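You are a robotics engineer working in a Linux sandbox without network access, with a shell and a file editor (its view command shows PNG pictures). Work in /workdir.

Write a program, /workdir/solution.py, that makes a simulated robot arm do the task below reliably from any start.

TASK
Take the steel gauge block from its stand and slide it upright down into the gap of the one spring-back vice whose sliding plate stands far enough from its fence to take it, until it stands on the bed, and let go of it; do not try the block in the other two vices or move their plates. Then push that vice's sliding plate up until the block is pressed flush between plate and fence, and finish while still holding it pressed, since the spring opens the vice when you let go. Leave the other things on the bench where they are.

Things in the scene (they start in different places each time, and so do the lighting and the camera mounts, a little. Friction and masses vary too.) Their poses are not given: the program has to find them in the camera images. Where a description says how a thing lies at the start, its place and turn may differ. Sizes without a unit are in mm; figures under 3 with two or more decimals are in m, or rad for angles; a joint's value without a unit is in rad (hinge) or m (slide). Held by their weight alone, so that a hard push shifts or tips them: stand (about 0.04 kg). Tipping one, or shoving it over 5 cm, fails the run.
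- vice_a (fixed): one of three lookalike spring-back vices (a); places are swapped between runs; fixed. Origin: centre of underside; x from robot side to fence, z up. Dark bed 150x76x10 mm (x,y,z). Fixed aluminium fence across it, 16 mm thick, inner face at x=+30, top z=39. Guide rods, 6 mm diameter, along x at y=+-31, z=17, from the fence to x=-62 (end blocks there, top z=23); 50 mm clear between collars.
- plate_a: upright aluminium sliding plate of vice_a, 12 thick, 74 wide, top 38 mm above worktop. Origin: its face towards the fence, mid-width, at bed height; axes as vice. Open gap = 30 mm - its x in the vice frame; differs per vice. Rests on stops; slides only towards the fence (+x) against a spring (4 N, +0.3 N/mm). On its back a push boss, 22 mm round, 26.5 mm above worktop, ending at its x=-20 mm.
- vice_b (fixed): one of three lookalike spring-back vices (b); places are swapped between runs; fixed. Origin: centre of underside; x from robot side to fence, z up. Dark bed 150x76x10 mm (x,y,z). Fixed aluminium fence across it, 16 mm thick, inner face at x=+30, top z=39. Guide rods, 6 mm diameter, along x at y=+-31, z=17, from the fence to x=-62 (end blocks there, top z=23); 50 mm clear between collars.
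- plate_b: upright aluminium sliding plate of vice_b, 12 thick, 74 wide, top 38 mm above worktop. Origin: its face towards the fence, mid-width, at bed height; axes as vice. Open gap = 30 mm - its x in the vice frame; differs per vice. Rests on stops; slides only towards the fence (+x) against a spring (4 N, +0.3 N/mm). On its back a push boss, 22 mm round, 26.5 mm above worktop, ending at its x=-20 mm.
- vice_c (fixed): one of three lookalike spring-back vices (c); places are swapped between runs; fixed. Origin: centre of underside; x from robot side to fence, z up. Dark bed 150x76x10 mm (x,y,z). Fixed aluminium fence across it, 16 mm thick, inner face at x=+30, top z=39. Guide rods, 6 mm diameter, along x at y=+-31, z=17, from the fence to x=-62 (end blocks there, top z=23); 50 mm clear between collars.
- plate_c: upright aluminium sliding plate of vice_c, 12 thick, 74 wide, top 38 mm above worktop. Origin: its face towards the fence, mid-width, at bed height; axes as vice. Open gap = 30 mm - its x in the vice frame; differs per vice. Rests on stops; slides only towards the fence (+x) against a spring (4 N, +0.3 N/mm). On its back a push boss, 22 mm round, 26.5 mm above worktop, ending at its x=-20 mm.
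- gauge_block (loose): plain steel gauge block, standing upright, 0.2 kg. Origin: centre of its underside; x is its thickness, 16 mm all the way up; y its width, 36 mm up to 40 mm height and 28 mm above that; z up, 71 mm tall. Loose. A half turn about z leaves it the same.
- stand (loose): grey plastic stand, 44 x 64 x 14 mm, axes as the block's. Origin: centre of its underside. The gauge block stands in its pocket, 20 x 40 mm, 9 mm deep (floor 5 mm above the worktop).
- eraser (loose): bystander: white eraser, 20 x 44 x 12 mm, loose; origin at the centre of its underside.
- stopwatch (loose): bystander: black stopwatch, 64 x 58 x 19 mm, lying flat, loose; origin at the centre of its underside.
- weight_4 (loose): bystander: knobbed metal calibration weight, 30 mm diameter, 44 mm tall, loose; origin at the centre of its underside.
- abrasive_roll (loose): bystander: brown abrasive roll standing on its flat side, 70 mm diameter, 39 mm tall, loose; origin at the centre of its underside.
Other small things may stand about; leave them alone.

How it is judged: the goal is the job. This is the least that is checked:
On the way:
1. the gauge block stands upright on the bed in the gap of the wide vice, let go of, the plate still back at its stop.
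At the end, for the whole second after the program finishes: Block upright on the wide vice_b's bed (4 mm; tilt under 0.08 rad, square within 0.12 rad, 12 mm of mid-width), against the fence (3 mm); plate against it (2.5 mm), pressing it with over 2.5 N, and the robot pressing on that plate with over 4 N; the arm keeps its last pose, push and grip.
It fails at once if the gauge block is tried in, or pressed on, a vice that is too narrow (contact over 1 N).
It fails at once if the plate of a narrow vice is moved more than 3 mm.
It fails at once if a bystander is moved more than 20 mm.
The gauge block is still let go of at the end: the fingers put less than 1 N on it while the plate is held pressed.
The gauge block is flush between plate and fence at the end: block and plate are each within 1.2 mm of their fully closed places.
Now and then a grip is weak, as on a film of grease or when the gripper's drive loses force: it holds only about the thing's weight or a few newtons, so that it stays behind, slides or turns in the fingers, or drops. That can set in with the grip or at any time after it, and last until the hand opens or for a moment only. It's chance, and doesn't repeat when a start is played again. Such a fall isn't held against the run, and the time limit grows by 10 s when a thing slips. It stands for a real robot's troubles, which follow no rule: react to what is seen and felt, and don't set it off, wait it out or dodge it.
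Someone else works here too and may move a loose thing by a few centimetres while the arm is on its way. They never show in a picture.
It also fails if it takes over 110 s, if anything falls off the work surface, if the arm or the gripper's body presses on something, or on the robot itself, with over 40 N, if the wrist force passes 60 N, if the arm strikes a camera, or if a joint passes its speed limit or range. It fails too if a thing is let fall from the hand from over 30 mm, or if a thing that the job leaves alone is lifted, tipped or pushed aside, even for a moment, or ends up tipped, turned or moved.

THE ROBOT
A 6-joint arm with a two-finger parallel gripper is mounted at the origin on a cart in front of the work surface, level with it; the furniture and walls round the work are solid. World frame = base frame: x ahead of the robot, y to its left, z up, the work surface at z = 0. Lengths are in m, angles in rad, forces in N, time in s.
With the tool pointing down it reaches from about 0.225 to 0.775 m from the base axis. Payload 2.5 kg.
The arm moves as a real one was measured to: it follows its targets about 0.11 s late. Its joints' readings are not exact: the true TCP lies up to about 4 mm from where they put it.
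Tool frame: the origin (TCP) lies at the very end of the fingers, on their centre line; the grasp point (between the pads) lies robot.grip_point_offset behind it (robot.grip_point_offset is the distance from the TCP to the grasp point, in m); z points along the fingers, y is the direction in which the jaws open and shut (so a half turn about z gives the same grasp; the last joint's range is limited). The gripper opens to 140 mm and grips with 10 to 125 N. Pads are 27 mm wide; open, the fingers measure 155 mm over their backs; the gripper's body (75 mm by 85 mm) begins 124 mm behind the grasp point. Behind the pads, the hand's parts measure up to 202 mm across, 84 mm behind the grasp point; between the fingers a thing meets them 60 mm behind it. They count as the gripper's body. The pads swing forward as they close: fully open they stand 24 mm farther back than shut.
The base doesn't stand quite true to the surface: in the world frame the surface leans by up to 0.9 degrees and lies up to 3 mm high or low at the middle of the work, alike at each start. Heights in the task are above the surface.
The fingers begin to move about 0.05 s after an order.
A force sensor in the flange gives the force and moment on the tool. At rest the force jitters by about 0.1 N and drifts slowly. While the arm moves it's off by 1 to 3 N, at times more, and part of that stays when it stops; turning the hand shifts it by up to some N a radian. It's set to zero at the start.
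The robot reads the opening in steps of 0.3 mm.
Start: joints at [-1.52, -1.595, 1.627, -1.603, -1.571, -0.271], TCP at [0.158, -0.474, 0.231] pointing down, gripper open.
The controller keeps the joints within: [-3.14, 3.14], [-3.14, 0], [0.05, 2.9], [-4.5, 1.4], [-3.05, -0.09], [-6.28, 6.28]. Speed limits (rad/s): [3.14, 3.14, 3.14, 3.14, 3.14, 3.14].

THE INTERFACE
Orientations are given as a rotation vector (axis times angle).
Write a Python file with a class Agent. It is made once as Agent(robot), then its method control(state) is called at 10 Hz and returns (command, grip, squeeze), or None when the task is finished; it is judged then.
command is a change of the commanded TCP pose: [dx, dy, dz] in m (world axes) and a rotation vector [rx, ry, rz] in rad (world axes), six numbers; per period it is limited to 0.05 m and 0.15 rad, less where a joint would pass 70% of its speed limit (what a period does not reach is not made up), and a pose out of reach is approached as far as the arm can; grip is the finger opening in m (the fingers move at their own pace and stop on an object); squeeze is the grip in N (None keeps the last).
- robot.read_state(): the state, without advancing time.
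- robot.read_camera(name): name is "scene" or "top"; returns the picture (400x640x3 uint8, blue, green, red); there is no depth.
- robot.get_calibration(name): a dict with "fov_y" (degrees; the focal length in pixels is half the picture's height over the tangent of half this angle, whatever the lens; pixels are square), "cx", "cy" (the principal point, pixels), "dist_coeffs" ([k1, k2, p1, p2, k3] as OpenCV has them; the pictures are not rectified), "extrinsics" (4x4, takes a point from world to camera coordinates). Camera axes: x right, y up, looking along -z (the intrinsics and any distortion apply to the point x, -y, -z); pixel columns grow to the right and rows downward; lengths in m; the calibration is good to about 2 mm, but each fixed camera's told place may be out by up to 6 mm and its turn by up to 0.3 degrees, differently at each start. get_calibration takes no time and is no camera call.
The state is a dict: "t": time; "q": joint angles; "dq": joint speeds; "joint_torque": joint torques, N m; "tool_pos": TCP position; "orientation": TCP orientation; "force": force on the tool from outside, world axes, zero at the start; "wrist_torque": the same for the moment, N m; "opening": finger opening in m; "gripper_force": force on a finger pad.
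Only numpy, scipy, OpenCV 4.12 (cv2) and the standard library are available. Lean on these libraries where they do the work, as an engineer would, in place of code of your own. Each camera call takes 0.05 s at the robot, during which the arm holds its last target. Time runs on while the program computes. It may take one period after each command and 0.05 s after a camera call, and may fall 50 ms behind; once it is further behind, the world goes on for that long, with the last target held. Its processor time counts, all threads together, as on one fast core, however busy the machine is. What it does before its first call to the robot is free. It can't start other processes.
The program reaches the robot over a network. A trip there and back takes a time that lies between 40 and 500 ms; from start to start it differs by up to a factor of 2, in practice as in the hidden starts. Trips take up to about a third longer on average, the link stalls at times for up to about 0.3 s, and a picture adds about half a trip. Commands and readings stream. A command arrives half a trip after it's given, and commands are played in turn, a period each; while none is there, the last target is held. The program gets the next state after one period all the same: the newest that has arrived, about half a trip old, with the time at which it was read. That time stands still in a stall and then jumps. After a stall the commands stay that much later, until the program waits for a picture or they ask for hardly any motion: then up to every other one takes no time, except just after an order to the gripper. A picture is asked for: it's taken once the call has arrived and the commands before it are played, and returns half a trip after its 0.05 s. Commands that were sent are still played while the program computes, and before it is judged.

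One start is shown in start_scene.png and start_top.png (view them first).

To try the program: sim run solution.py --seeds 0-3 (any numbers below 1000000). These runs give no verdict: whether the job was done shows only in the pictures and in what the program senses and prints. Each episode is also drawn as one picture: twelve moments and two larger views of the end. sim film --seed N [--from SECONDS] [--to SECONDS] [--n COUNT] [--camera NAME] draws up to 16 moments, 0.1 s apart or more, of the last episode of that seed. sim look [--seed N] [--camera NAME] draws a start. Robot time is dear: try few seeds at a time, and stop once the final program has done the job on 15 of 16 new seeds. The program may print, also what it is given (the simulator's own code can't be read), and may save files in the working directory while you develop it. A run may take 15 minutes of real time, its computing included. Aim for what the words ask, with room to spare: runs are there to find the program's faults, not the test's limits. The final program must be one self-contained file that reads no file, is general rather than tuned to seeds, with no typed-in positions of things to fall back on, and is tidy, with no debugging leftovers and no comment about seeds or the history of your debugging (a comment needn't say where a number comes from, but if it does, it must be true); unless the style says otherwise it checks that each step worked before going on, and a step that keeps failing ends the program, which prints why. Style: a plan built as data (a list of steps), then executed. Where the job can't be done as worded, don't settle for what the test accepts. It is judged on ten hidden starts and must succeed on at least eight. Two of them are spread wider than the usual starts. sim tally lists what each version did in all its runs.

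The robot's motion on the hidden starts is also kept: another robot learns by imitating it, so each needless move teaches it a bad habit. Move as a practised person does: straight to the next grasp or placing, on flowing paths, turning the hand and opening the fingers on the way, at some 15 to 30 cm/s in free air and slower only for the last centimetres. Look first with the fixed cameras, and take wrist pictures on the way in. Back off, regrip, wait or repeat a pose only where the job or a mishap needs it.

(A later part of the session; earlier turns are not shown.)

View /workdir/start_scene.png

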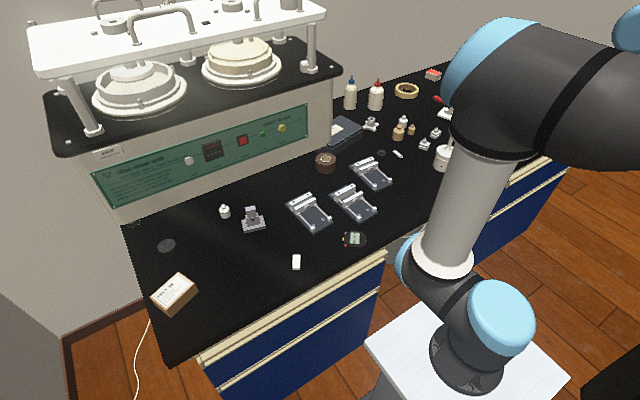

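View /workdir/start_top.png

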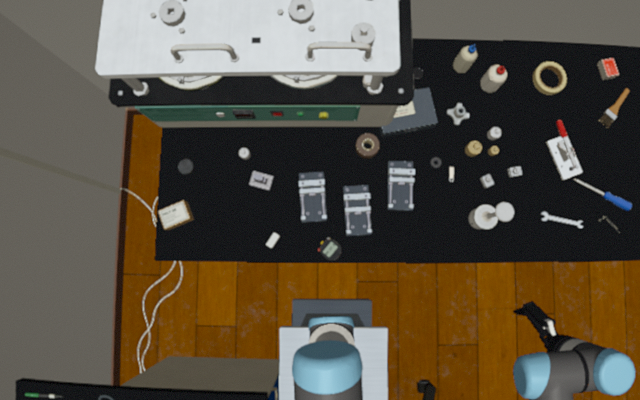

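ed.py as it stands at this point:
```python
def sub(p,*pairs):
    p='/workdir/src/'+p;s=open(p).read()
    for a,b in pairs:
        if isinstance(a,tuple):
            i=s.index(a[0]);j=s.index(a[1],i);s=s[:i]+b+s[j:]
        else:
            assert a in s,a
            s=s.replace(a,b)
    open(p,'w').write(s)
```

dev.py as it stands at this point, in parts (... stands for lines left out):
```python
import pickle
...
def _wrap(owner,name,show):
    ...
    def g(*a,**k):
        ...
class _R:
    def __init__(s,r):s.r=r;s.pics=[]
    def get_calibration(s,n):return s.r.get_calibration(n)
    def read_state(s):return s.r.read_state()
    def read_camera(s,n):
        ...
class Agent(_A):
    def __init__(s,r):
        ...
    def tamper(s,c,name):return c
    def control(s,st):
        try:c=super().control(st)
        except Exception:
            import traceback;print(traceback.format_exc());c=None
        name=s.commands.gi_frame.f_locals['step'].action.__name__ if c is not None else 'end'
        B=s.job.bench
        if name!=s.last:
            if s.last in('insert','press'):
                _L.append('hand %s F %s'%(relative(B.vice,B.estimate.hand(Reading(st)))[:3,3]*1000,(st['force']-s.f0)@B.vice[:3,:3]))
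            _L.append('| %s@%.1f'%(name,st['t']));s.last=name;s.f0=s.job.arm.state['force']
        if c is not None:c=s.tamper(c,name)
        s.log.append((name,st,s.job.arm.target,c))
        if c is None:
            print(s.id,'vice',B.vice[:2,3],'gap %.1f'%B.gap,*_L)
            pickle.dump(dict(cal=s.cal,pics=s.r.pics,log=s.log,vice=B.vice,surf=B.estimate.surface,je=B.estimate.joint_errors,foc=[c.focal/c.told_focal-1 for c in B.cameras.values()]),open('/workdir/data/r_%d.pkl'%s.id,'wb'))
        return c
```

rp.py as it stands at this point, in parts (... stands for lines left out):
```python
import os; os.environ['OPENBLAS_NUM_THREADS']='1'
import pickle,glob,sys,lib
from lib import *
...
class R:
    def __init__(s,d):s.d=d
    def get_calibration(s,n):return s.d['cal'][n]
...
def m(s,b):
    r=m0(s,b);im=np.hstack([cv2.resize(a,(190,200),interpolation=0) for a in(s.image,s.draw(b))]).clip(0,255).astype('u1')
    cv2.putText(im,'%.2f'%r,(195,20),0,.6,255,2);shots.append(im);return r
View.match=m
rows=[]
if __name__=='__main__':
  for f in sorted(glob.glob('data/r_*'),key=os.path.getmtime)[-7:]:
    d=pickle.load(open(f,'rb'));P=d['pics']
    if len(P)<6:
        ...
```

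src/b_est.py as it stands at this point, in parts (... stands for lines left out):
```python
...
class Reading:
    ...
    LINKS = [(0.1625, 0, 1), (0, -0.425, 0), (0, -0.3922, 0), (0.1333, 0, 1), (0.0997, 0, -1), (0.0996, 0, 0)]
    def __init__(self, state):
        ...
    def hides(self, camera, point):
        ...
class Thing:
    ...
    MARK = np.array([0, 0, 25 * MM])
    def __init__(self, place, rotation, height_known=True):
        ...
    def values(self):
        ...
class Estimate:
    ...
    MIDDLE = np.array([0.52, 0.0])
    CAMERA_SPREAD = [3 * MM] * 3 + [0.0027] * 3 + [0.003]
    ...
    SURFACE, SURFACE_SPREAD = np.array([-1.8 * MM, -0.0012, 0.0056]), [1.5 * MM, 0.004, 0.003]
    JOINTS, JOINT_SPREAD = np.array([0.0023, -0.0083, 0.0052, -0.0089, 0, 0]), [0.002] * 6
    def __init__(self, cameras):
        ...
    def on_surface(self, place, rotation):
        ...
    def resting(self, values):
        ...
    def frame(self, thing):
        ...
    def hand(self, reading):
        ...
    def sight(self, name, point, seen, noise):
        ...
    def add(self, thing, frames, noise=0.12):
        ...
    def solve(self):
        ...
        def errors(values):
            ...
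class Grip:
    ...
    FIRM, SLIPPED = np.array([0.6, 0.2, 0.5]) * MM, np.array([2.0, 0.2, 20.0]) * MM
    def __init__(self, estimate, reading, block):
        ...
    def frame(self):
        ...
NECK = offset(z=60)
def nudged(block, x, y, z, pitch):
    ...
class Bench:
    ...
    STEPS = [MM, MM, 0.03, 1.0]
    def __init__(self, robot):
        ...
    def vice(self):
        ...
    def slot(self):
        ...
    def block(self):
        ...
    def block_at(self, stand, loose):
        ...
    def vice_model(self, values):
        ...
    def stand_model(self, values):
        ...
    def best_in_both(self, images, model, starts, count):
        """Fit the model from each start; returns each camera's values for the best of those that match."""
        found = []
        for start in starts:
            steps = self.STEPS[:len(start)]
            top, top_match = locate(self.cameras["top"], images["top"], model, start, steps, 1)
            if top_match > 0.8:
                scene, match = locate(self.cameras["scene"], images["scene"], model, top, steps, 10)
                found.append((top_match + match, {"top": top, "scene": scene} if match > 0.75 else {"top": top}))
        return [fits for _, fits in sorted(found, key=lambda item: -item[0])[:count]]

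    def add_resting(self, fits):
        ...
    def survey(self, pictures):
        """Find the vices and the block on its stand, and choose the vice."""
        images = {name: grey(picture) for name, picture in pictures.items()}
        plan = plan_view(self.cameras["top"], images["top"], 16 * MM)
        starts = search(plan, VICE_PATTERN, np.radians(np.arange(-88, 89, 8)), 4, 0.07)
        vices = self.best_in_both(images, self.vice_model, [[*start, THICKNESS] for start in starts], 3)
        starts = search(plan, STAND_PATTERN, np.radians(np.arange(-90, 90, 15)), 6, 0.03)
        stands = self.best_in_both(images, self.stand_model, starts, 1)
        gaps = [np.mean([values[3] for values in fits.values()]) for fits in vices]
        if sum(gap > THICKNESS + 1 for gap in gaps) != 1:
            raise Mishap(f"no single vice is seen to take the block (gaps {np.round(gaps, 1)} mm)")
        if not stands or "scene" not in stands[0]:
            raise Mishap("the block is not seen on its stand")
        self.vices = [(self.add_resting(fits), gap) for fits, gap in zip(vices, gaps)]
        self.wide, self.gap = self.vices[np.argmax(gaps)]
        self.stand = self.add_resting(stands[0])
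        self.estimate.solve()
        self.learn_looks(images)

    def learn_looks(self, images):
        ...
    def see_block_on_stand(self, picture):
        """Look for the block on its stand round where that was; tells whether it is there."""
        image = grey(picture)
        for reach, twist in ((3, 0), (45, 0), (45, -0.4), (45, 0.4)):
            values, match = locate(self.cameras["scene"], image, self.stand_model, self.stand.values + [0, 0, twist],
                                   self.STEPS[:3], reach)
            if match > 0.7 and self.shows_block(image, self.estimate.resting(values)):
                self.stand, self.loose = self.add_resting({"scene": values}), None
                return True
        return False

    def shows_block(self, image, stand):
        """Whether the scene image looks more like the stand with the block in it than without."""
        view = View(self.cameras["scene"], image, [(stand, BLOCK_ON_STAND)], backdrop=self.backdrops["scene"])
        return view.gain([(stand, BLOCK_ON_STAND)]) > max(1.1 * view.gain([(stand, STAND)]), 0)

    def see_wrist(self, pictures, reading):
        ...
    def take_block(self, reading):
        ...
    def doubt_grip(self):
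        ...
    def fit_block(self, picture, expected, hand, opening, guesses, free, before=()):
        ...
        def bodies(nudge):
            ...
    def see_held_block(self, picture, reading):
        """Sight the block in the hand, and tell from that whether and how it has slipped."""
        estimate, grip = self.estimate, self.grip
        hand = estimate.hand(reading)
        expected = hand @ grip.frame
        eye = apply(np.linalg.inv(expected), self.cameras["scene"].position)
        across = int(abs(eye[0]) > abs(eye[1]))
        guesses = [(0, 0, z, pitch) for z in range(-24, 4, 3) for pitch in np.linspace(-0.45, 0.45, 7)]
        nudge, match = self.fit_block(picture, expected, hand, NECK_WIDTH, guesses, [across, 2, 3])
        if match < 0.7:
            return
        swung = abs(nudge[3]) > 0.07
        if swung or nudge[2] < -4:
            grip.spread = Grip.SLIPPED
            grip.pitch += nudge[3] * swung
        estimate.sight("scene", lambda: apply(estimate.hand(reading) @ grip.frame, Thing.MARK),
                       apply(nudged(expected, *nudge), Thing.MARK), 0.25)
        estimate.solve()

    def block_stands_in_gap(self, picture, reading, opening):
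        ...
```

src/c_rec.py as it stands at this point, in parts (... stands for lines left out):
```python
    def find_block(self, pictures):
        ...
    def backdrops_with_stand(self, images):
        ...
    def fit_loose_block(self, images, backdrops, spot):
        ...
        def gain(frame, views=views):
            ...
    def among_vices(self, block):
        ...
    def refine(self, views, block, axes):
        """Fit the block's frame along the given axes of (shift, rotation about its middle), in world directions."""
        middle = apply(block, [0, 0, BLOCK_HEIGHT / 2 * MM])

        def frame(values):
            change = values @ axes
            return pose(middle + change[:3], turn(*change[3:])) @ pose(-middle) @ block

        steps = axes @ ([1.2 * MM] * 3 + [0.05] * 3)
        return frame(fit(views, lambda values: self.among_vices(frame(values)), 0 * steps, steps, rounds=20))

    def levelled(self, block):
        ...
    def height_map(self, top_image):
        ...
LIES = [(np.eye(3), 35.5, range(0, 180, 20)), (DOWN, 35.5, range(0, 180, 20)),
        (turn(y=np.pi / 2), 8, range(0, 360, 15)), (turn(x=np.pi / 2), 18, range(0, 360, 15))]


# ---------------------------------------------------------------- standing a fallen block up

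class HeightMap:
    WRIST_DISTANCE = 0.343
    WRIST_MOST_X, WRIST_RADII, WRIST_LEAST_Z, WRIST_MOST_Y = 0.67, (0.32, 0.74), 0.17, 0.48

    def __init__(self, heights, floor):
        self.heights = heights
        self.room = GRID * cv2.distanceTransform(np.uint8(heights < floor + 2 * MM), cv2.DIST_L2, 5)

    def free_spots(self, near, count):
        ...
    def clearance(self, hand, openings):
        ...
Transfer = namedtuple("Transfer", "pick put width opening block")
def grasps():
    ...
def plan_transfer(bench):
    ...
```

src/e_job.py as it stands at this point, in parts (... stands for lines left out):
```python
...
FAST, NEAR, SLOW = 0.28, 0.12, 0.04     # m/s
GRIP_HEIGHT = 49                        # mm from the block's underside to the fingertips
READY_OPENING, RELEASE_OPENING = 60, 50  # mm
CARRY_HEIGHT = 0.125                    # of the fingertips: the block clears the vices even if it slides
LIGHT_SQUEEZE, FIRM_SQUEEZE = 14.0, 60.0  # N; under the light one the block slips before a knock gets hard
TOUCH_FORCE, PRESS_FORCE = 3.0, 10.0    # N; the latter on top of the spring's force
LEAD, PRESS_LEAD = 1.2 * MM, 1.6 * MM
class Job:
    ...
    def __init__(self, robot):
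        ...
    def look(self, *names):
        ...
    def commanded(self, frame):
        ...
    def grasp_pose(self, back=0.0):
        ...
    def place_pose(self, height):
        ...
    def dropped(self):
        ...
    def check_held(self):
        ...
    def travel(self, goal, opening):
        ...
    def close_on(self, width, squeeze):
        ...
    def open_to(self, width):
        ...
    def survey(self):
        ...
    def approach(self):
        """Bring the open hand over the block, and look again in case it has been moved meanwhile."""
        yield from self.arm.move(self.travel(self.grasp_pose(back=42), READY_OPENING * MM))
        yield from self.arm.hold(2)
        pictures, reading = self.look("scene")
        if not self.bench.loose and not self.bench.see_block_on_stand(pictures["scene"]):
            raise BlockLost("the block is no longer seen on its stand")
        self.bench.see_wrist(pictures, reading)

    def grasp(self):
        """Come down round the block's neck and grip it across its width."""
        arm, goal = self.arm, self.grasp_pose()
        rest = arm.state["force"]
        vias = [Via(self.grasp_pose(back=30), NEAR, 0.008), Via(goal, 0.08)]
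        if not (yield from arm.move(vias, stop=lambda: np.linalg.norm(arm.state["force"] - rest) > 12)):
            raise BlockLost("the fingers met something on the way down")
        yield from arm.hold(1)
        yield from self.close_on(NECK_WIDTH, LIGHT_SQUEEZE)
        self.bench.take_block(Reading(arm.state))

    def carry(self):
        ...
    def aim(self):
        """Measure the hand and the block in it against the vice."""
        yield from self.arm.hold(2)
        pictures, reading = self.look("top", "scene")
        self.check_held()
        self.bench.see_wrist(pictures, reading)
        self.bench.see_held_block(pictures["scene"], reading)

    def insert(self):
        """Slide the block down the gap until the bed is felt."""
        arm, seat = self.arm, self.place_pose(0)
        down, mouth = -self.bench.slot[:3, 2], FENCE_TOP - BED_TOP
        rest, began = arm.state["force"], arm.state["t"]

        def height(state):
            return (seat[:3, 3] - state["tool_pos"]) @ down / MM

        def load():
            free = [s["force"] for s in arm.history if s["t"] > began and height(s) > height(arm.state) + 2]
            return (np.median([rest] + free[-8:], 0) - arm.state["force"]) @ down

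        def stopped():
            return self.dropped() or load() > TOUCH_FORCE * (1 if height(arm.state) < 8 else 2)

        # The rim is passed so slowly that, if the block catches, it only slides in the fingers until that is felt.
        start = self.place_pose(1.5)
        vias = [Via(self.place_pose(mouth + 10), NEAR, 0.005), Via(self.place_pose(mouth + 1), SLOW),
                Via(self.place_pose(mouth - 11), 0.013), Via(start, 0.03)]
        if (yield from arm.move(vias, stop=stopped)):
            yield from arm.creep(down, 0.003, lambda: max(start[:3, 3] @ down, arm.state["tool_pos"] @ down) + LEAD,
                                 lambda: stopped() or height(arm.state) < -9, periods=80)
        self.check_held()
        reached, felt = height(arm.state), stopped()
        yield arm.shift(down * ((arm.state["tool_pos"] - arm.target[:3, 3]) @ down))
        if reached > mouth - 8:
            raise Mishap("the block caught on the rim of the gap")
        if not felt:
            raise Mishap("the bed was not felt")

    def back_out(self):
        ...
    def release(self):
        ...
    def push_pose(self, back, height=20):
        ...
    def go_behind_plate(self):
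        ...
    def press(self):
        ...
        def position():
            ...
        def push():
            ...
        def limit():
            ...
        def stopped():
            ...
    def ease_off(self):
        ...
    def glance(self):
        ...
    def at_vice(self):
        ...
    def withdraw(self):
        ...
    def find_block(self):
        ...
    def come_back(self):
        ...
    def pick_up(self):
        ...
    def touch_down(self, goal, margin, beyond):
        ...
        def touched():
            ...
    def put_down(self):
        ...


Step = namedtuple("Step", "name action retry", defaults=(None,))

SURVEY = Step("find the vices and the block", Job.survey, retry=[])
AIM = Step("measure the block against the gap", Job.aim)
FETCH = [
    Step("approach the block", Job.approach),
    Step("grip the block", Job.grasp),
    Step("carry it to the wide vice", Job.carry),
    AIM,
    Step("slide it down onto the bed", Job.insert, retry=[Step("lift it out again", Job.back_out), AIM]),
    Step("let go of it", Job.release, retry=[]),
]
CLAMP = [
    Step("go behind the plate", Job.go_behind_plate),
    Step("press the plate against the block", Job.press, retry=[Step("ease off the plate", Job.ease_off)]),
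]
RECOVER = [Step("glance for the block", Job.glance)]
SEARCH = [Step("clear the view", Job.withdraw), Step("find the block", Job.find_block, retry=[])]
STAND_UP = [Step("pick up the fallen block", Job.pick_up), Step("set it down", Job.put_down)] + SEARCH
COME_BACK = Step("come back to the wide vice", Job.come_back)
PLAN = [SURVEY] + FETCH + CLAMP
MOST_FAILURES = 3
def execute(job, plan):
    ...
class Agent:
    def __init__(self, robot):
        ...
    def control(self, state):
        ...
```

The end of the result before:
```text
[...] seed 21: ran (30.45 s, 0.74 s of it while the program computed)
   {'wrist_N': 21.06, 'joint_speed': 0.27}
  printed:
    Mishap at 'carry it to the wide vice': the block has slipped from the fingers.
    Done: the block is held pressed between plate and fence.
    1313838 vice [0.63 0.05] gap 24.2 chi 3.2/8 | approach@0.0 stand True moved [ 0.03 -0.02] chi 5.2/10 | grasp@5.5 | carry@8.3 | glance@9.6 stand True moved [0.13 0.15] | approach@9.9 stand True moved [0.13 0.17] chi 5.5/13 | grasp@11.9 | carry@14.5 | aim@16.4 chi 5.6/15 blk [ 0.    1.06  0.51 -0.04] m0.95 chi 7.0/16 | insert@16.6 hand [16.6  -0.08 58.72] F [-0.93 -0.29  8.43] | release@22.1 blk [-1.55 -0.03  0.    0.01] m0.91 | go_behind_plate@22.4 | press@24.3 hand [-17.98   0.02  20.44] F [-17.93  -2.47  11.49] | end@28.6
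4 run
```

```bash
cd /workdir; python3 rp.py | cut -c1-170; python3 - <<'E'
s=open('dev.py').read()
s=s.replace("""        if c is None:
            print(s.id,'vice',B.vice[:2,3],'gap %.1f'%B.gap,*_L)
""","""        if c is None or np.linalg.norm(st['force'])>40 or (name in('pick_up','put_down','withdraw') and _L):
            print(s.id,'vice',B.vice[:2,3],*_L);_L.clear()
""").replace("class _R:","""_wrap(Bench,'find_block',lambda a,r:_L.append('found %s up %s'%(a[0].block[:3,3]*1000,a[0].block[2,:3])))
_wrap(None,'plan_transfer',lambda a,r:_L.append('pick %s put %s %s w%d up%.0f'%(r.pick[:3,2],r.put[:3,2],r.put[:3,3],r.width,r.block[2,2])))
class _R:""")
open('dev.py','w').write(s)
E
cat > drop.py <<'E'
def _t(s,c,name):
    if name=='carry' and not hasattr(s,'k'):
        rng=np.random.default_rng(s.id);y0=s.job.arm.target[1,3];s.y=y0+(s.job.bench.vice[1,3]-y0)*rng.uniform(.1,.95);s.k=0
    if name in('carry','aim') and s.k<3 and s.job.arm.target[1,3]<s.y:
        s.k+=1;return c[0],.036,c[2]
    return c
Agent.tamper=_t
E
cat src/*.py dev.py drop.py > ed_run.py; sim run ed_run.py --seeds 30-33 | sed 's/peaks.*limit)://'
```

View /workdir/pics/z0.png

```text
data/r_1290802.pkl [ 0.53  1.42 57.41] [ 0.42  3.36 57.39] [ 0.99  3.38 57.78] [ 3.16 -8.74  5.3  -9.03  0.32  0.  ] [-1.79 -2.13  5.63] [-0.   -0.01  0.  ]
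data/r_1275206.pkl [-0.47  2.04 56.64] [-0.98  3.26 56.62] [-0.45  2.69 57.93] [ 2.41 -8.17  6.04 -9.21  0.04 -0.  ] [-1.64 -1.32  6.42] [-0.01 -0.   -0.01]
data/r_1316272.pkl [ 0.84  0.87 55.26] [ 1.13  2.18 55.17] [ 1.16  1.62 55.61] [ 2.56 -8.51  5.66 -9.18 -0.25  0.  ] [-2.16 -1.62  7.42] [-0.01 -0.01 -0.01]
data/r_1317592.pkl [-0.14 -1.17 56.25] [ 0.28 -2.31 56.22] [ 0.56 -2.75 56.61] [ 1.43 -8.82  5.08 -9.14  0.02 -0.01] [-1.58 -1.69  6.72] [-0.    0.01 -0.01]
data/r_1308187.pkl [ 0.28 -1.03 56.77] [ 0.21  1.28 56.76] [ 1.25  1.42 57.6 ] [ 3.86 -8.72  5.51 -9.04  0.51  0.  ] [-2.   -1.79  5.93] [-0.    0.   -0.01]
data/r_1303541.pkl [ 0.12 -0.98 56.99] [ 0.48  1.91 56.69] [-0.6   1.55 50.93] [ 2.57 -8.29  5.89 -9.   -0.4  -0.  ] [-1.84 -0.72  6.02] [-0.    0.   -0.01]
data/r_1313838.pkl [-193.48  271.72   37.53] [-193.39  271.91   37.53] [-193.39  271.91   37.53] [ 1.76 -9.2   4.22 -9.04  0.04 -0.  ] [-2.16 -0.37  6.18] [  64.84 -130.6
seed 30: ran (65.28 s, 3.98 s of it while the program computed)
   {'wrist_N': 21.27, 'joint_speed': 0.34}
  printed:
    Mishap at 'measure the block against the gap': the block has slipped from the fingers.
    1307981 vice [0.62 0.07] chi 3.3/8 | approach@0.0 stand True moved [-0.06 -0.  ] chi 3.9/10 | grasp@5.1 | carry@7.7 | aim@9.5 | glance@9.7 blk [-22.46   3.88   0.    -0.08] m-29.45 stand False moved [-0.06  0.01] | withdraw@11.6
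    1307981 vice [0.62 0.07] stand False moved [-0.06  0.01] found [564.16 170.54   7.38] up [-1.  0.  0.] pick [-0.19 -0.28 -0.94] put [ 0.47  0.82 -0.34] [0.56 0.18 0.06] w28 up1 | pick_up@15.6
    1307981 vice [0.62 0.07] | put_down@28.6
    1307981 vice [0.62 0.07] | withdraw@38.2
    Done: the block is held pressed between plate and fence.
    1307981 vice [0.62 0.07] stand False moved [0.09 0.17] found [563.04 178.83  -0.57] up [0. 0. 1.] | approach@41.6 chi 4.6/17 | grasp@47.8 | carry@50.4 | aim@52.4 chi 7.2/19 blk [ 0.    0.54  0.39 -0.05] m0.93 chi 8.4/20 | insert@52.5 hand [16.23 -0.06 59.07] F [-0.65 -0.08  5.82] | release@57.2 blk [-0.57 -0.4   0.    0.02] m0.91 | go_behind_plate@57.6 | press@59.3 hand [-19.51   0.02  20.36] F [-18.11  -1.38  13.99] | end@63.4
seed 31: ran (59.58 s, 4.37 s of it while the program computed)
   {'wrist_N': 21.25, 'joint_speed': 0.31}
  printed:
    Mishap at 'carry it to the wide vice': the block has slipped from the fingers.
    1304911 vice [ 0.62 -0.14] chi 1.9/8 | approach@0.0 stand True moved [-0.12 -0.04] chi 2.4/10 | grasp@5.2 | carry@7.6 | glance@9.5 stand False moved [-0.12 -0.05] | withdraw@9.8
    1304911 vice [ 0.62 -0.14] stand False moved [-0.12 -0.05] found [580.12 -48.76  15.65] up [-0. -1.  0.] pick [-0.07 -0.76 -0.65] put [-0.    0.65 -0.76] [ 0.55 -0.03  0.05] w16 up1 | pick_up@13.5
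    1304911 vice [ 0.62 -0.14] | put_down@25.8
    1304911 vice [ 0.62 -0.14] | withdraw@33.8
    Done: the block is held pressed between plate and fence.
    1304911 vice [ 0.62 -0.14] stand False moved [ 0.33 -0.52] found [545.2  -32.97  -2.24] up [-0.  0.  1.] | approach@37.3 chi 2.8/17 | grasp@43.1 | carry@45.6 | aim@47.0 chi 2.9/19 blk [ 0.    0.38 -0.27 -0.04] m0.92 chi 3.5/20 | insert@47.2 hand [17.22  0.06 58.91] F [-0.77 -0.61  5.89] | release@52.2 blk [-1.47  0.63  0.   -0.02] m0.90 | go_behind_plate@52.5 | press@54.2 hand [-19.     0.09  20.37] F [-18.88   1.26  12.31] | end@57.8
seed 32: ran (81.93 s, 4.77 s of it while the program computed)
   {'wrist_N': 20.94, 'joint_speed': 0.38}
  printed:
    Mishap at 'carry it to the wide vice': the block has slipped from the fingers.
    1307607 vice [ 0.56 -0.12] chi 7.0/8 | approach@0.0 stand True moved [0.01 0.02] chi 8.1/10 | grasp@5.0 | carry@7.4 | glance@9.6 stand False moved [0.03 0.01] | withdraw@9.8
    1307607 vice [ 0.56 -0.12] stand False moved [0.03 0.01] found [536.91 134.2   45.04] up [-1.   -0.01  0.04] pick [ 0.04 -0.01 -1.  ] put [-0.    0.01 -1.  ] [0.58 0.21 0.  ] w28 up-0 | pick_up@13.2
    1307607 vice [ 0.56 -0.12] | put_down@23.5
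    1307607 vice [ 0.56 -0.12] | withdraw@31.6
    1307607 vice [ 0.56 -0.12] stand False moved [0.2  0.12] found [593.69 255.53   7.68] up [ 1.  0. -0.] pick [ 0.24  0.6  -0.76] put [-0.38  0.67 -0.64] [0.48 0.34 0.02] w36 up1 | pick_up@35.3
    1307607 vice [ 0.56 -0.12] | put_down@47.1
    1307607 vice [ 0.56 -0.12] | withdraw@56.0
    Done: the block is held pressed between plate and fence.
    1307607 vice [ 0.56 -0.12] stand False moved [0.21 0.15] found [480.62 345.89   0.39] up [-0.01  0.    1.  ] | approach@60.0 chi 8.4/20 | grasp@65.6 | carry@67.9 | aim@70.4 chi 9.2/22 blk [ 0.   -2.57 -1.54 -0.03] m0.90 chi 9.5/23 | insert@70.6 hand [17.41  0.26 59.89] F [-0.21  0.81  6.29] | release@74.9 blk [-1.26  0.16  0.   -0.  ] m0.91 | go_behind_plate@75.2 | press@76.8 hand [-18.38   0.15  20.31] F [-16.07   1.11  11.67] | end@80.2
seed 33: ran (58.32 s, 3.64 s of it while the program computed)
   {'wrist_N': 22.16, 'joint_speed': 0.48}
  printed:
    Mishap at 'carry it to the wide vice': the block has slipped from the fingers.
    1302770 vice [ 0.58 -0.02] chi 2.6/8 | approach@0.0 stand True moved [0.05 0.02] chi 4.4/10 | grasp@5.3 | carry@7.6 | glance@9.5 stand False moved [0.04 0.01] | withdraw@9.8
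    1302770 vice [ 0.58 -0.02] stand False moved [0.04 0.01] found [416.86 322.75  16.39] up [ 0.06 -0.97  0.23] pick [ 0.33 -0.31 -0.89] put [-0.38  0.67 -0.64] [0.43 0.3  0.01] w16 up1 | pick_up@13.6
    1302770 vice [ 0.58 -0.02] | put_down@25.5
    1302770 vice [ 0.58 -0.02] | withdraw@33.4
    Done: the block is held pressed between plate and fence.
    1302770 vice [ 0.58 -0.02] stand False moved [0.04 0.01] found [428.4  295.05   0.03] up [0.   0.01 1.  ] | approach@37.2 chi 5.2/16 | grasp@42.7 | carry@45.0 | aim@47.1 chi 6.6/18 blk [ 0.   -1.08 -0.1  -0.04] m0.94 chi 6.9/19 | insert@47.2 hand [15.99  0.14 59.91] F [-1.33 -1.56  6.95] | release@51.4 blk [-0.47  0.16  0.   -0.02] m0.92 | go_behind_plate@51.7 | press@53.3 hand [-19.07   0.11  20.36] F [-16.63   1.37  12.48] | end@56.6
seed 30 drawn, picture: /workdir/pics/film_47_30.png
seed 31 drawn, picture: /workdir/pics/film_47_31.png
seed 32 drawn, picture: /workdir/pics/film_47_32.png
seed 33 drawn, picture: /workdir/pics/film_47_33.png
4 run
Traceback (most recent call last):
  File "/workdir/rp.py", line 25, in <module>
    cv2.imwrite('pics/z0.png',np.vstack(rows))
                              ~~~~~~~~~^^^^^^
ValueError: all the input array dimensions except for the concatenation axis must match exactly, but along dimension 1, the array at index 0 has size 1900 and the array at index 6 has size 1520
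```

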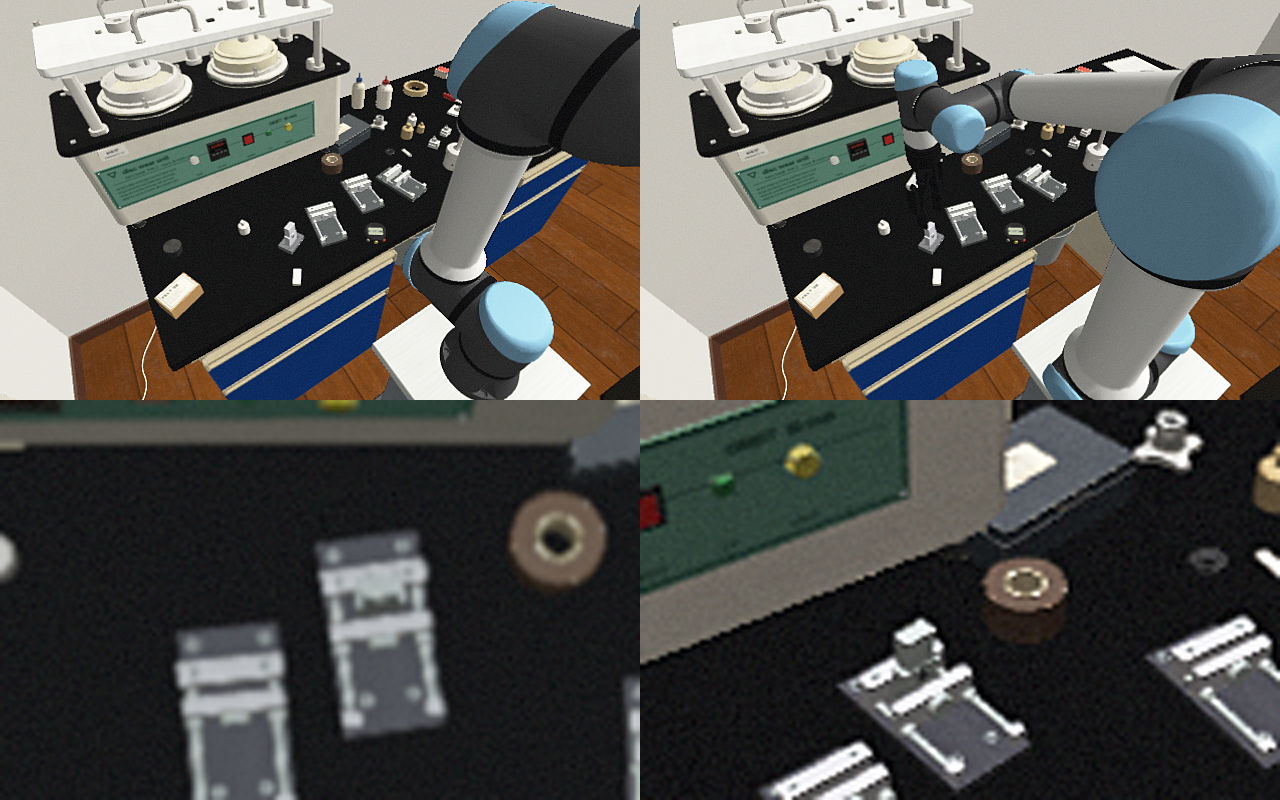

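```bash
cd /workdir; sim film --seed 30 --from 22 --to 40 --n 12 --camera scene; sim film --seed 31 --from 22 --to 35 --n 8 --camera scene; sed -i 's/if len(P)<6:/if len(P)!=6:/; /for n,st,T,c in d/d; s/\[-7:\]/[-9:]/' rp.py; python3 rp.py >/dev/null
```

View /workdir/pics/film_47_32.png

View /workdir/pics/film_47_30.png

View /workdir/pics/z0.png

```text
picture: /workdir/pics/part_1_30.png
picture: /workdir/pics/part_2_31.png
```

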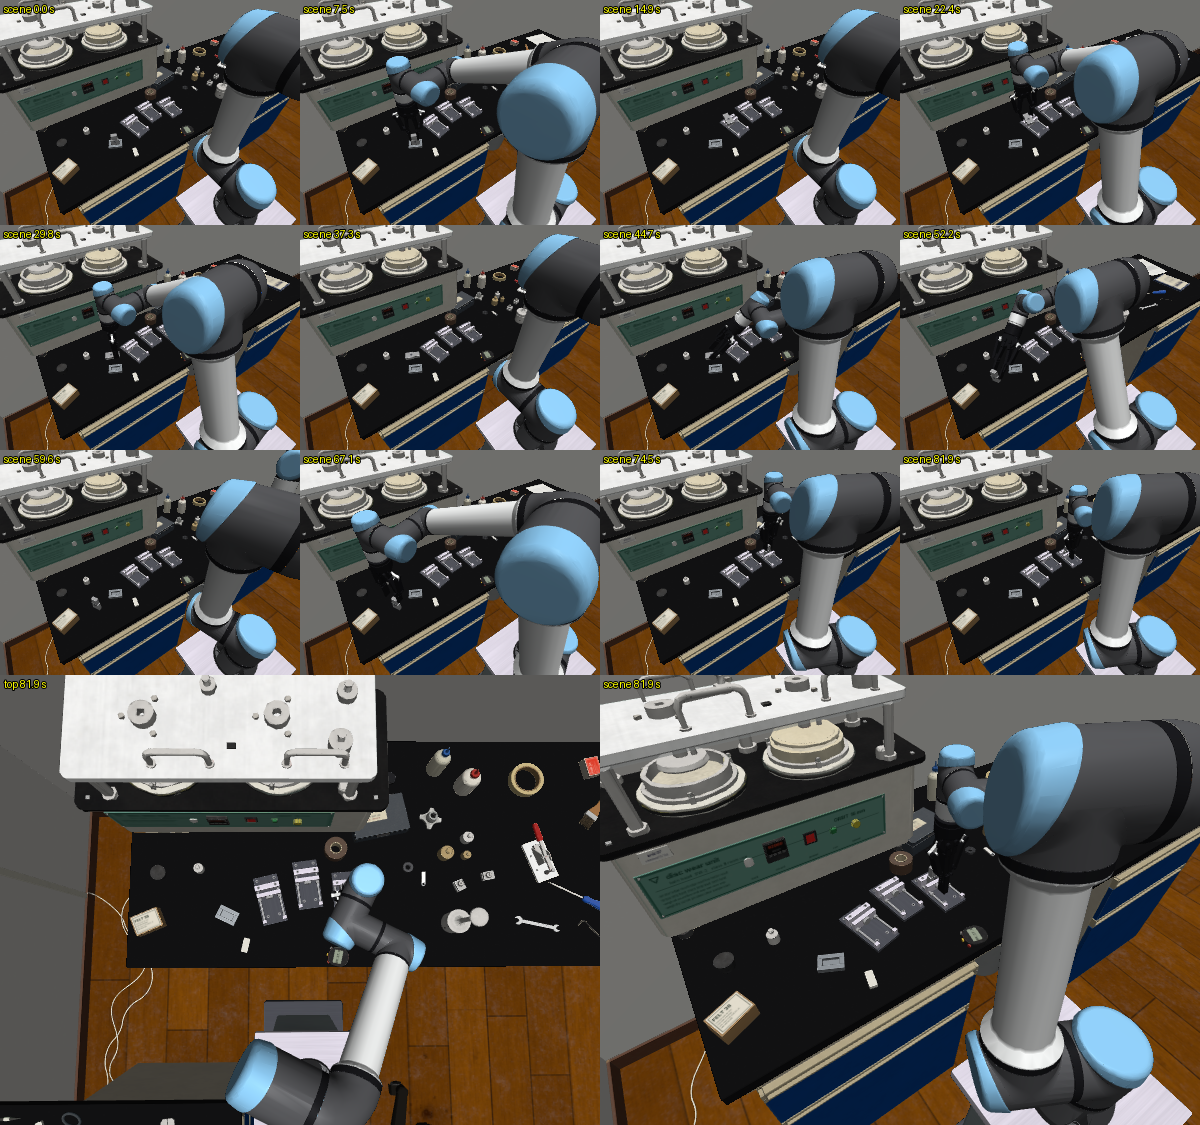

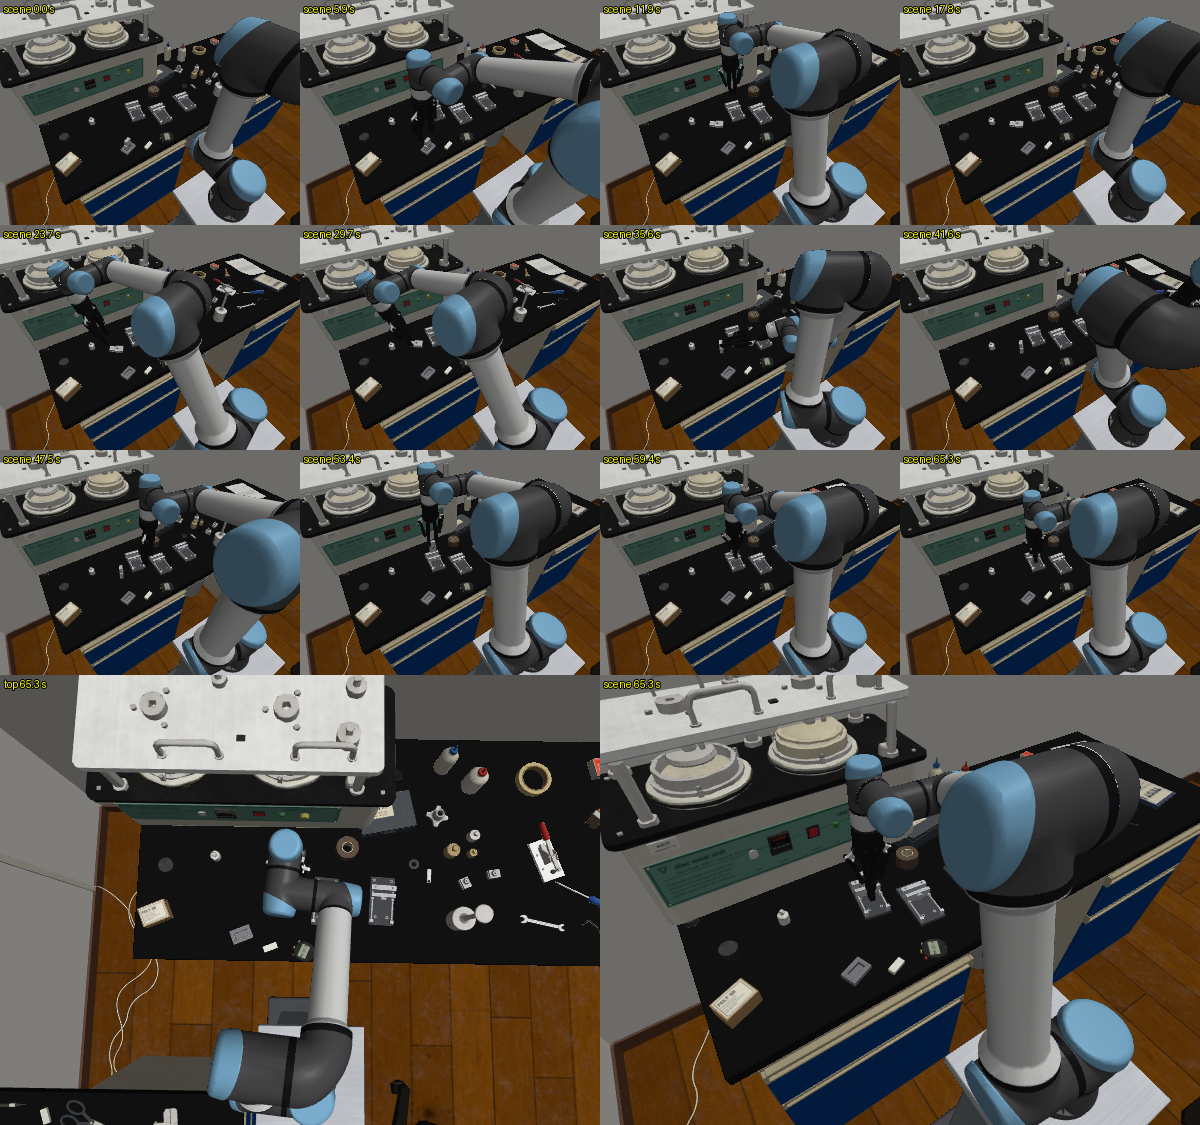

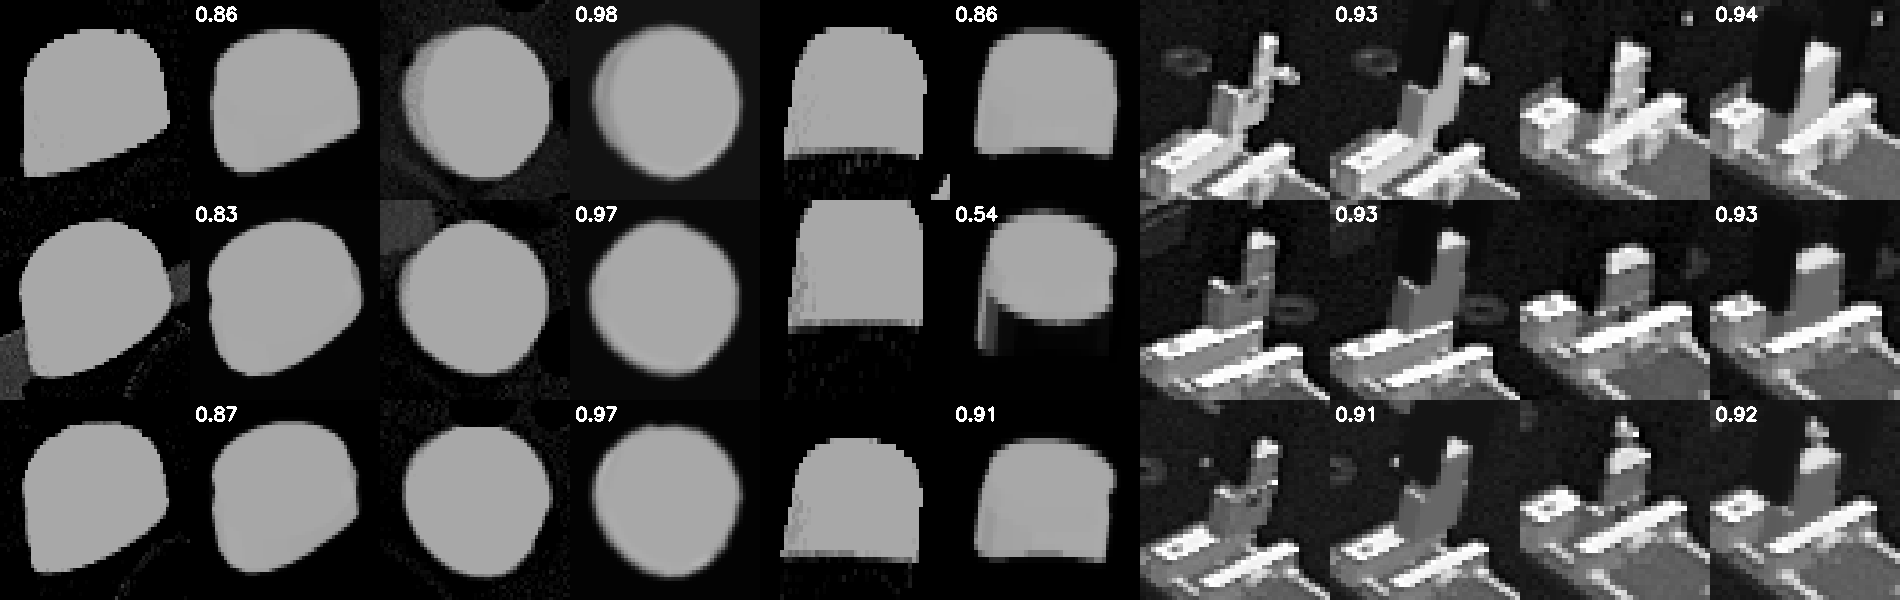

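```bash
cd /workdir; python3 - <<'E'
from ed import sub
sub('b_est.py',(("        across = int(","        estimate.sight(\"scene\", lambda: apply(estimate.hand(reading) @ grip"),'''        face_on = abs(eye[0]) > abs(eye[1])
        free = [1 if face_on else 0, 2]
        guesses = [(0, 0, z, pitch) for z in range(-21, 4, 3) for pitch in np.linspace(-0.45, 0.45, 7)]
        nudge, match = self.fit_block(picture, expected, hand, NECK_WIDTH, guesses, free + [3])
        swung = abs(nudge[3]) > (0.1 if face_on else 0.05)
        if not swung:
            nudge, match = self.fit_block(picture, expected, hand, NECK_WIDTH, [nudge * [1, 1, 1, 0]], free)
        if match < 0.7:
            return False
        if swung or nudge[2] < -3.5:
            grip.spread = Grip.SLIPPED
            grip.pitch += nudge[3]
'''),('''Thing.MARK), 0.25)
        estimate.solve()
''','''Thing.MARK), 0.25)
        estimate.solve()
        return grip.spread is Grip.FIRM
'''),('''"""Sight the block in the hand, and tell from that whether and how it has slipped."""''','''"""Sight the block in the hand and allow for any slip; tells whether it is seen to sit as it was taken."""'''),
('''if not stands or "scene" not in stands[0]:''','if not stands:'),("if top_match > 0.8:","if top_match > 0.85:"),("8)), 4, 0.07","8)), 5, 0.07"))
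sub('c_rec.py',("0.17, 0.48","0.21, 0.48"))
sub('e_job.py',(('        yield from self.arm.move(self.travel(self.grasp_pose',"    def grasp(self"),'''        bench, expected = self.bench, self.bench.block
        yield from self.arm.move(self.travel(self.grasp_pose(back=42), READY_OPENING * MM))
        yield from self.arm.hold(2)
        pictures, reading = self.look("scene")
        if not bench.loose and not bench.see_block_on_stand(pictures["scene"]):
            raise BlockLost("the block is no longer seen on its stand")
        if np.linalg.norm((bench.block - expected)[:3, 3]) > 12 * MM:
            raise Mishap("the stand has been moved")
        bench.see_wrist(pictures, reading)

'''),("Job.approach)","Job.approach, retry=[])"))
E
cat src/*.py > lib.py; cat > t4.py <<'E'
from rp import *
View.match=m0
out=[];rng=np.random.default_rng(0);mv=[]
fb=Bench.fit_block
def g(s,*a):s.last=fb(s,*a);return s.last
Bench.fit_block=g
for f in sorted(glob.glob('data/r_*')):
    d=pickle.load(open(f,'rb'));P=d['pics'];L=d['log'];names=[l[0] for l in L]
    B=Bench(R(d));B.survey({n:p for n,p,_ in P[:2]});v=B.stand.values
    for k in range(4):
        a=rng.uniform(0,6.3);r=rng.uniform(.01,.06);B.stand=Thing([v[0]+r*np.cos(a),v[1]+r*np.sin(a),0],turn(z=v[2]+rng.uniform(-.5,.5)))
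        ok=B.see_block_on_stand(P[2][1]);mv.append([ok,*np.abs(B.stand.values-v)*1000])
    if f[7:14] in('1316272','1275206'):
        B.find_block({n:p for n,p,_ in P[6:8]});T=relative(B.slot,B.block);print('ingap',T[:3,3]*1000,T[2,:3])
    if 'release' not in names or 'glance' in names[:names.index('release')]:continue
    o=[]
    for use in(P[3:5],P[4:5]):
        B=Bench(R(d));B.survey({n:p for n,p,_ in P[:2]});B.see_block_on_stand(P[2][1]);B.see_wrist({'scene':P[2][1]},Reading(P[2][2]))
        B.take_block(Reading(L[names.index('carry')][1]));rd=Reading(P[4][2])
        B.see_wrist({n:p for n,p,_ in use},rd);firm=B.see_held_block(P[4][1],rd)
        pred=relative(B.slot,B.estimate.hand(Reading(L[names.index('release')][1]))@B.grip.frame)[:3,3]*1000
        B.block_stands_in_gap(P[5][1],Reading(P[5][2]),50)
        i=j=names.index('press')
        while names[j]=='press':j+=1
        o+=[*(pred-B.last[0][:3]),relative(B.vice,B.estimate.hand(Reading(L[j][1])))[0,3]*1000+19.2 if j-i>15 else np.nan,firm]
    out.append(o)
out=np.array(out);print(out,'\n',np.nanmean(out,0),'\n',np.nanstd(out,0));mv=np.array(mv);print(mv.mean(0),mv[mv[:,0]>0].max(0))
for f in sorted(glob.glob('data/g_*')):
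    d=pickle.load(open(f,'rb'));B=Bench(R(d));B.survey({n:d['img'][n][0] for n in d['img']});print(len(B.vices),round(B.gap,1),end='; ')
E
python3 t4.py
```

```text
ingap [ 4.04 -2.39 -0.01] [-0. -0.  1.]
ingap [ 4.25 -1.82  0.01] [-0. -0.  1.]
[[-0.42  0.61  0.38  1.77  1.    0.3  -0.3  -0.35  3.37  1.  ]
 [ 1.12  0.21 -0.11   nan  1.    2.26 -1.08 -1.05   nan  1.  ]
 [ 0.14 -0.09  0.59  1.08  1.    0.3  -0.35  0.35  1.09  1.  ]
 [-0.31  0.27  0.41 -1.76  1.   -0.05  0.05  0.19  0.12  1.  ]
 [ 0.72 -0.18  0.17  0.11  1.    1.24 -0.93 -0.23  1.19  1.  ]
 [ 0.36  0.07  0.24   nan  1.    0.19  0.06  0.28   nan  1.  ]
 [ 1.55 -0.92 -0.48 -0.25  0.    2.56 -2.65 -1.65 -0.89  0.  ]
 [ 1.05 -1.26 -0.14   nan  1.    1.13 -1.85 -0.48   nan  1.  ]
 [ 0.18  0.31  0.06  0.22  1.    0.69 -0.41 -0.61  1.41  1.  ]
 [ 0.88  0.22 -0.42   nan  1.    0.87  0.39 -0.51   nan  1.  ]
 [ 1.89 -0.75 -0.86 -1.09  1.    1.95 -0.68 -0.86 -0.04  1.  ]
 [ 0.68  0.35  0.31 -0.68  1.    0.8   0.02  0.12  0.45  1.  ]
 [ 0.35  0.18  0.73  0.36  1.    0.22  0.1   0.75 -0.74  1.  ]
 [ 1.1  -0.73 -0.31 -0.26  1.    1.2  -0.74 -0.23  0.46  1.  ]] 
 [ 0.66 -0.12  0.04 -0.05  0.93  0.98 -0.6  -0.3   0.64  0.93] 
 [0.64 0.54 0.43 0.96 0.26 0.78 0.8  0.61 1.17 0.26]
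[ 1.    0.18  0.15 33.01] [  1.     2.19   3.4  223.77]
3 23.9; 3 23.7; 3 24.0; 3 24.2; 3 24.0; 3 23.9; 3 24.1; 3 24.0; 3 24.2; 3 24.2; 3 24.2; 3 24.1; 3 24.0; 3 24.2; 3 24.2; 3 23.9;
```

```bash
cd /workdir; python3 - <<'E'
from ed import sub
sub('a_vision.py',("rounds=10","rounds=20"))
sub('c_rec.py',(", steps, rounds=20)",", steps)"))
sub('b_est.py',(("        image = grey(picture)\n        for reach","    def shows_block"),'''        image, found = grey(picture), []
        for reach, twist in ((3, 0), (45, 0), (45, -0.35), (45, 0.35)):
            values, match = locate(self.cameras["scene"], image, self.stand_model, self.stand.values + [0, 0, twist],
                                   self.STEPS[:3], reach)
            if match > 0.7 and self.shows_block(image, self.estimate.resting(values)):
                found.append((match, values))
                if match > 0.91:
                    break
        if found:
            self.stand, self.loose = self.add_resting({"scene": max(found, key=lambda item: item[0])[1]}), None
        return bool(found)

'''))
sub('e_job.py',(('        """Measure the hand and the block','    def insert'),'''        """Measure hand and block against the vice; from above too, if the block is hidden or has slipped."""
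        yield from self.arm.hold(2)
        pictures, reading = self.look("scene")
        self.check_held()
        self.bench.see_wrist(pictures, reading)
        if not self.bench.see_held_block(pictures["scene"], reading):
            self.bench.see_wrist(*self.look("top"))
            self.check_held()

'''))
E
cat src/*.py > lib.py; python3 t4.py | tail -2; cat src/*.py dev.py > e.py; sim run e.py --seeds 100-107 | grep -v drawn | sed 's/peaks.*limit)://'
```

```text
[1.   0.07 0.08 3.9 ] [ 1.    0.42  0.33 18.39]
3 23.9; 3 23.7; 3 24.0; 3 24.2; 3 24.0; 3 23.9; 3 24.1; 3 24.0; 3 24.2; 3 24.2; 3 24.2; 3 24.1; 3 24.0; 3 24.2; 3 24.2; 3 23.9; seed 100: ran (21.03 s, 0.84 s of it while the program computed)
   {'wrist_N': 22.03, 'joint_speed': 0.26}
  printed:
    Done: the block is held pressed between plate and fence.
    1295996 vice [0.58 0.02] chi 4.2/8 | approach@0.0 stand True moved [ 0.03 -0.02] chi 5.5/10 | grasp@5.3 | carry@7.7 | aim@9.5 chi 5.6/11 blk [ 0.   -3.04 -0.79 -0.02] m0.83 blk [ 0.   -2.93 -0.55  0.  ] m0.82 chi 6.8/12 | insert@9.7 hand [18.9   0.21 58.36] F [-1.06  0.2   7.59] | release@13.9 blk [-0.77  0.18  0.    0.01] m0.95 | go_behind_plate@14.1 | press@15.8 hand [-18.17   0.13  20.34] F [-18.09   1.3   13.07] | end@19.3
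seed 101: ran (19.07 s, 0.83 s of it while the program computed)
   {'wrist_N': 23.47, 'joint_speed': 0.26}
  printed:
    Done: the block is held pressed between plate and fence.
    1313078 vice [0.55 0.06] chi 3.3/8 | approach@0.0 stand True moved [-0.02  0.03] chi 4.6/10 | grasp@5.1 | carry@7.2 | aim@8.8 chi 4.7/11 blk [ 0.   -0.48 -1.57 -0.04] m0.92 blk [ 0.   -0.2  -1.34  0.  ] m0.87 chi 5.3/12 | insert@8.8 hand [17.8   0.04 61.24] F [-0.47 -0.68 10.82] | release@12.4 blk [ 0.37 -0.48  0.   -0.  ] m0.88 | go_behind_plate@12.7 | press@14.2 hand [-19.09   0.08  20.34] F [-17.22  -0.85  14.99] | end@17.4
seed 102: ran (21.09 s, 0.78 s of it while the program computed)
   {'wrist_N': 21.16, 'joint_speed': 0.3}
  printed:
    Done: the block is held pressed between plate and fence.
    1315539 vice [ 0.59 -0.13] chi 6.0/8 | approach@0.0 stand True moved [ 0.07 -0.11] chi 7.0/10 | grasp@5.0 | carry@7.3 | aim@9.6 chi 7.1/11 blk [ 0.    0.61  0.18 -0.03] m0.93 blk [0.   1.27 0.38 0.  ] m0.92 chi 7.4/12 | insert@9.8 hand [16.96  0.12 59.39] F [-1.01  0.22  6.67] | release@14.1 blk [-0.17  0.39  0.   -0.03] m0.94 | go_behind_plate@14.3 | press@16.0 hand [-19.45   0.09  20.33] F [-17.7    1.63  12.08] | end@19.4
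seed 103: ran (20.87 s, 0.82 s of it while the program computed)
   {'wrist_N': 22.92, 'joint_speed': 0.27}
  printed:
    Done: the block is held pressed between plate and fence.
    1298569 vice [0.57 0.12] chi 6.2/8 | approach@0.0 stand True moved [-0.02  0.02] chi 7.4/10 | grasp@5.2 | carry@7.4 | aim@8.9 chi 7.5/11 blk [ 0.    1.05  0.36 -0.04] m0.92 blk [0.   1.05 0.24 0.  ] m0.89 chi 7.7/12 | insert@9.1 hand [16.86  0.   59.02] F [-0.65 -0.84  9.09] | release@13.5 blk [-0.29  0.07  0.   -0.01] m0.88 | go_behind_plate@13.8 | press@15.4 hand [-18.92   0.09  20.32] F [-17.65  -0.82  13.51] | end@19.1
seed 104: ran (22.77 s, 0.82 s of it while the program computed)
   {'wrist_N': 20.3, 'joint_speed': 0.28}
  printed:
    Done: the block is held pressed between plate and fence.
    1279614 vice [ 0.57 -0.22] chi 1.2/8 | approach@0.0 stand True moved [0.09 0.02] chi 2.8/10 | grasp@5.2 | carry@7.5 | aim@10.1 chi 3.0/11 blk [ 0.   -1.56 -0.53 -0.04] m0.92 blk [ 0.   -0.92  0.35  0.  ] m0.91 chi 3.2/12 | insert@10.3 hand [17.86  0.15 58.58] F [-0.29  0.34  7.61] | release@14.5 blk [-1.62  0.79  0.    0.03] m0.91 | go_behind_plate@14.8 | press@16.5 hand [-16.69   0.13  20.29] F [-16.26   3.45  10.94] | end@21.1
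seed 105: ran (24.61 s, 0.94 s of it while the program computed)
   {'wrist_N': 21.01, 'joint_speed': 0.26}
  printed:
    Done: the block is held pressed between plate and fence.
    1306530 vice [0.65 0.04] chi 4.2/8 | approach@0.0 stand True moved [-0.16  0.08] chi 5.4/10 | grasp@6.1 | carry@8.8 | aim@10.9 chi 5.5/11 blk [ 0.    0.17 -0.86 -0.05] m0.93 blk [0.   0.56 0.17 0.  ] m0.91 chi 5.6/12 | insert@11.1 hand [16.85  0.03 58.79] F [-1.21 -0.31  7.25] | release@16.1 blk [-1.51  0.39  0.   -0.01] m0.92 | go_behind_plate@16.4 | press@18.3 hand [-18.25   0.1   20.38] F [-17.95   0.54  11.43] | end@22.7
seed 106: ran (24.26 s, 0.86 s of it while the program computed)
   {'wrist_N': 23.82, 'joint_speed': 0.28}
  printed:
    Done: the block is held pressed between plate and fence.
    1272875 vice [0.54 0.08] chi 2.8/8 | approach@0.0 stand True moved [-0.02 -0.02] chi 4.1/10 | grasp@6.1 | carry@8.8 | aim@10.7 chi 4.2/11 blk [ 0.    0.1  -3.79 -0.01] m0.94 blk [ 0.    0.11 -3.83  0.  ] m0.94 chi 4.2/12 chi 5.6/13 | insert@10.9 hand [15.97 -0.05 62.94] F [-0.99 -0.68  4.47] | release@16.7 blk [-1.26 -0.31  0.    0.05] m0.90 | go_behind_plate@17.0 | press@18.9 hand [-19.86   0.01  20.35] F [-17.63  -0.76  14.47] | end@22.4
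seed 107: ran (20.63 s, 0.84 s of it while the program computed)
   {'wrist_N': 21.42, 'joint_speed': 0.28}
  printed:
    Done: the block is held pressed between plate and fence.
    1295009 vice [ 0.55 -0.09] chi 2.0/8 | approach@0.0 stand True moved [ 0.05 -0.03] chi 4.7/10 | grasp@5.3 | carry@7.6 | aim@10.1 chi 4.8/11 blk [-1.34  0.    1.37 -0.02] m0.90 blk [-0.88  0.    1.14  0.  ] m0.91 chi 4.9/12 | insert@10.3 hand [18.25  0.21 58.34] F [-0.35 -0.09  7.26] | release@14.3 blk [-0.44  0.4   0.   -0.02] m0.92 | go_behind_plate@14.7 | press@16.2 hand [-19.57   0.15  20.26] F [-16.69   3.14  12.4 ] | end@19.0
8 run
```

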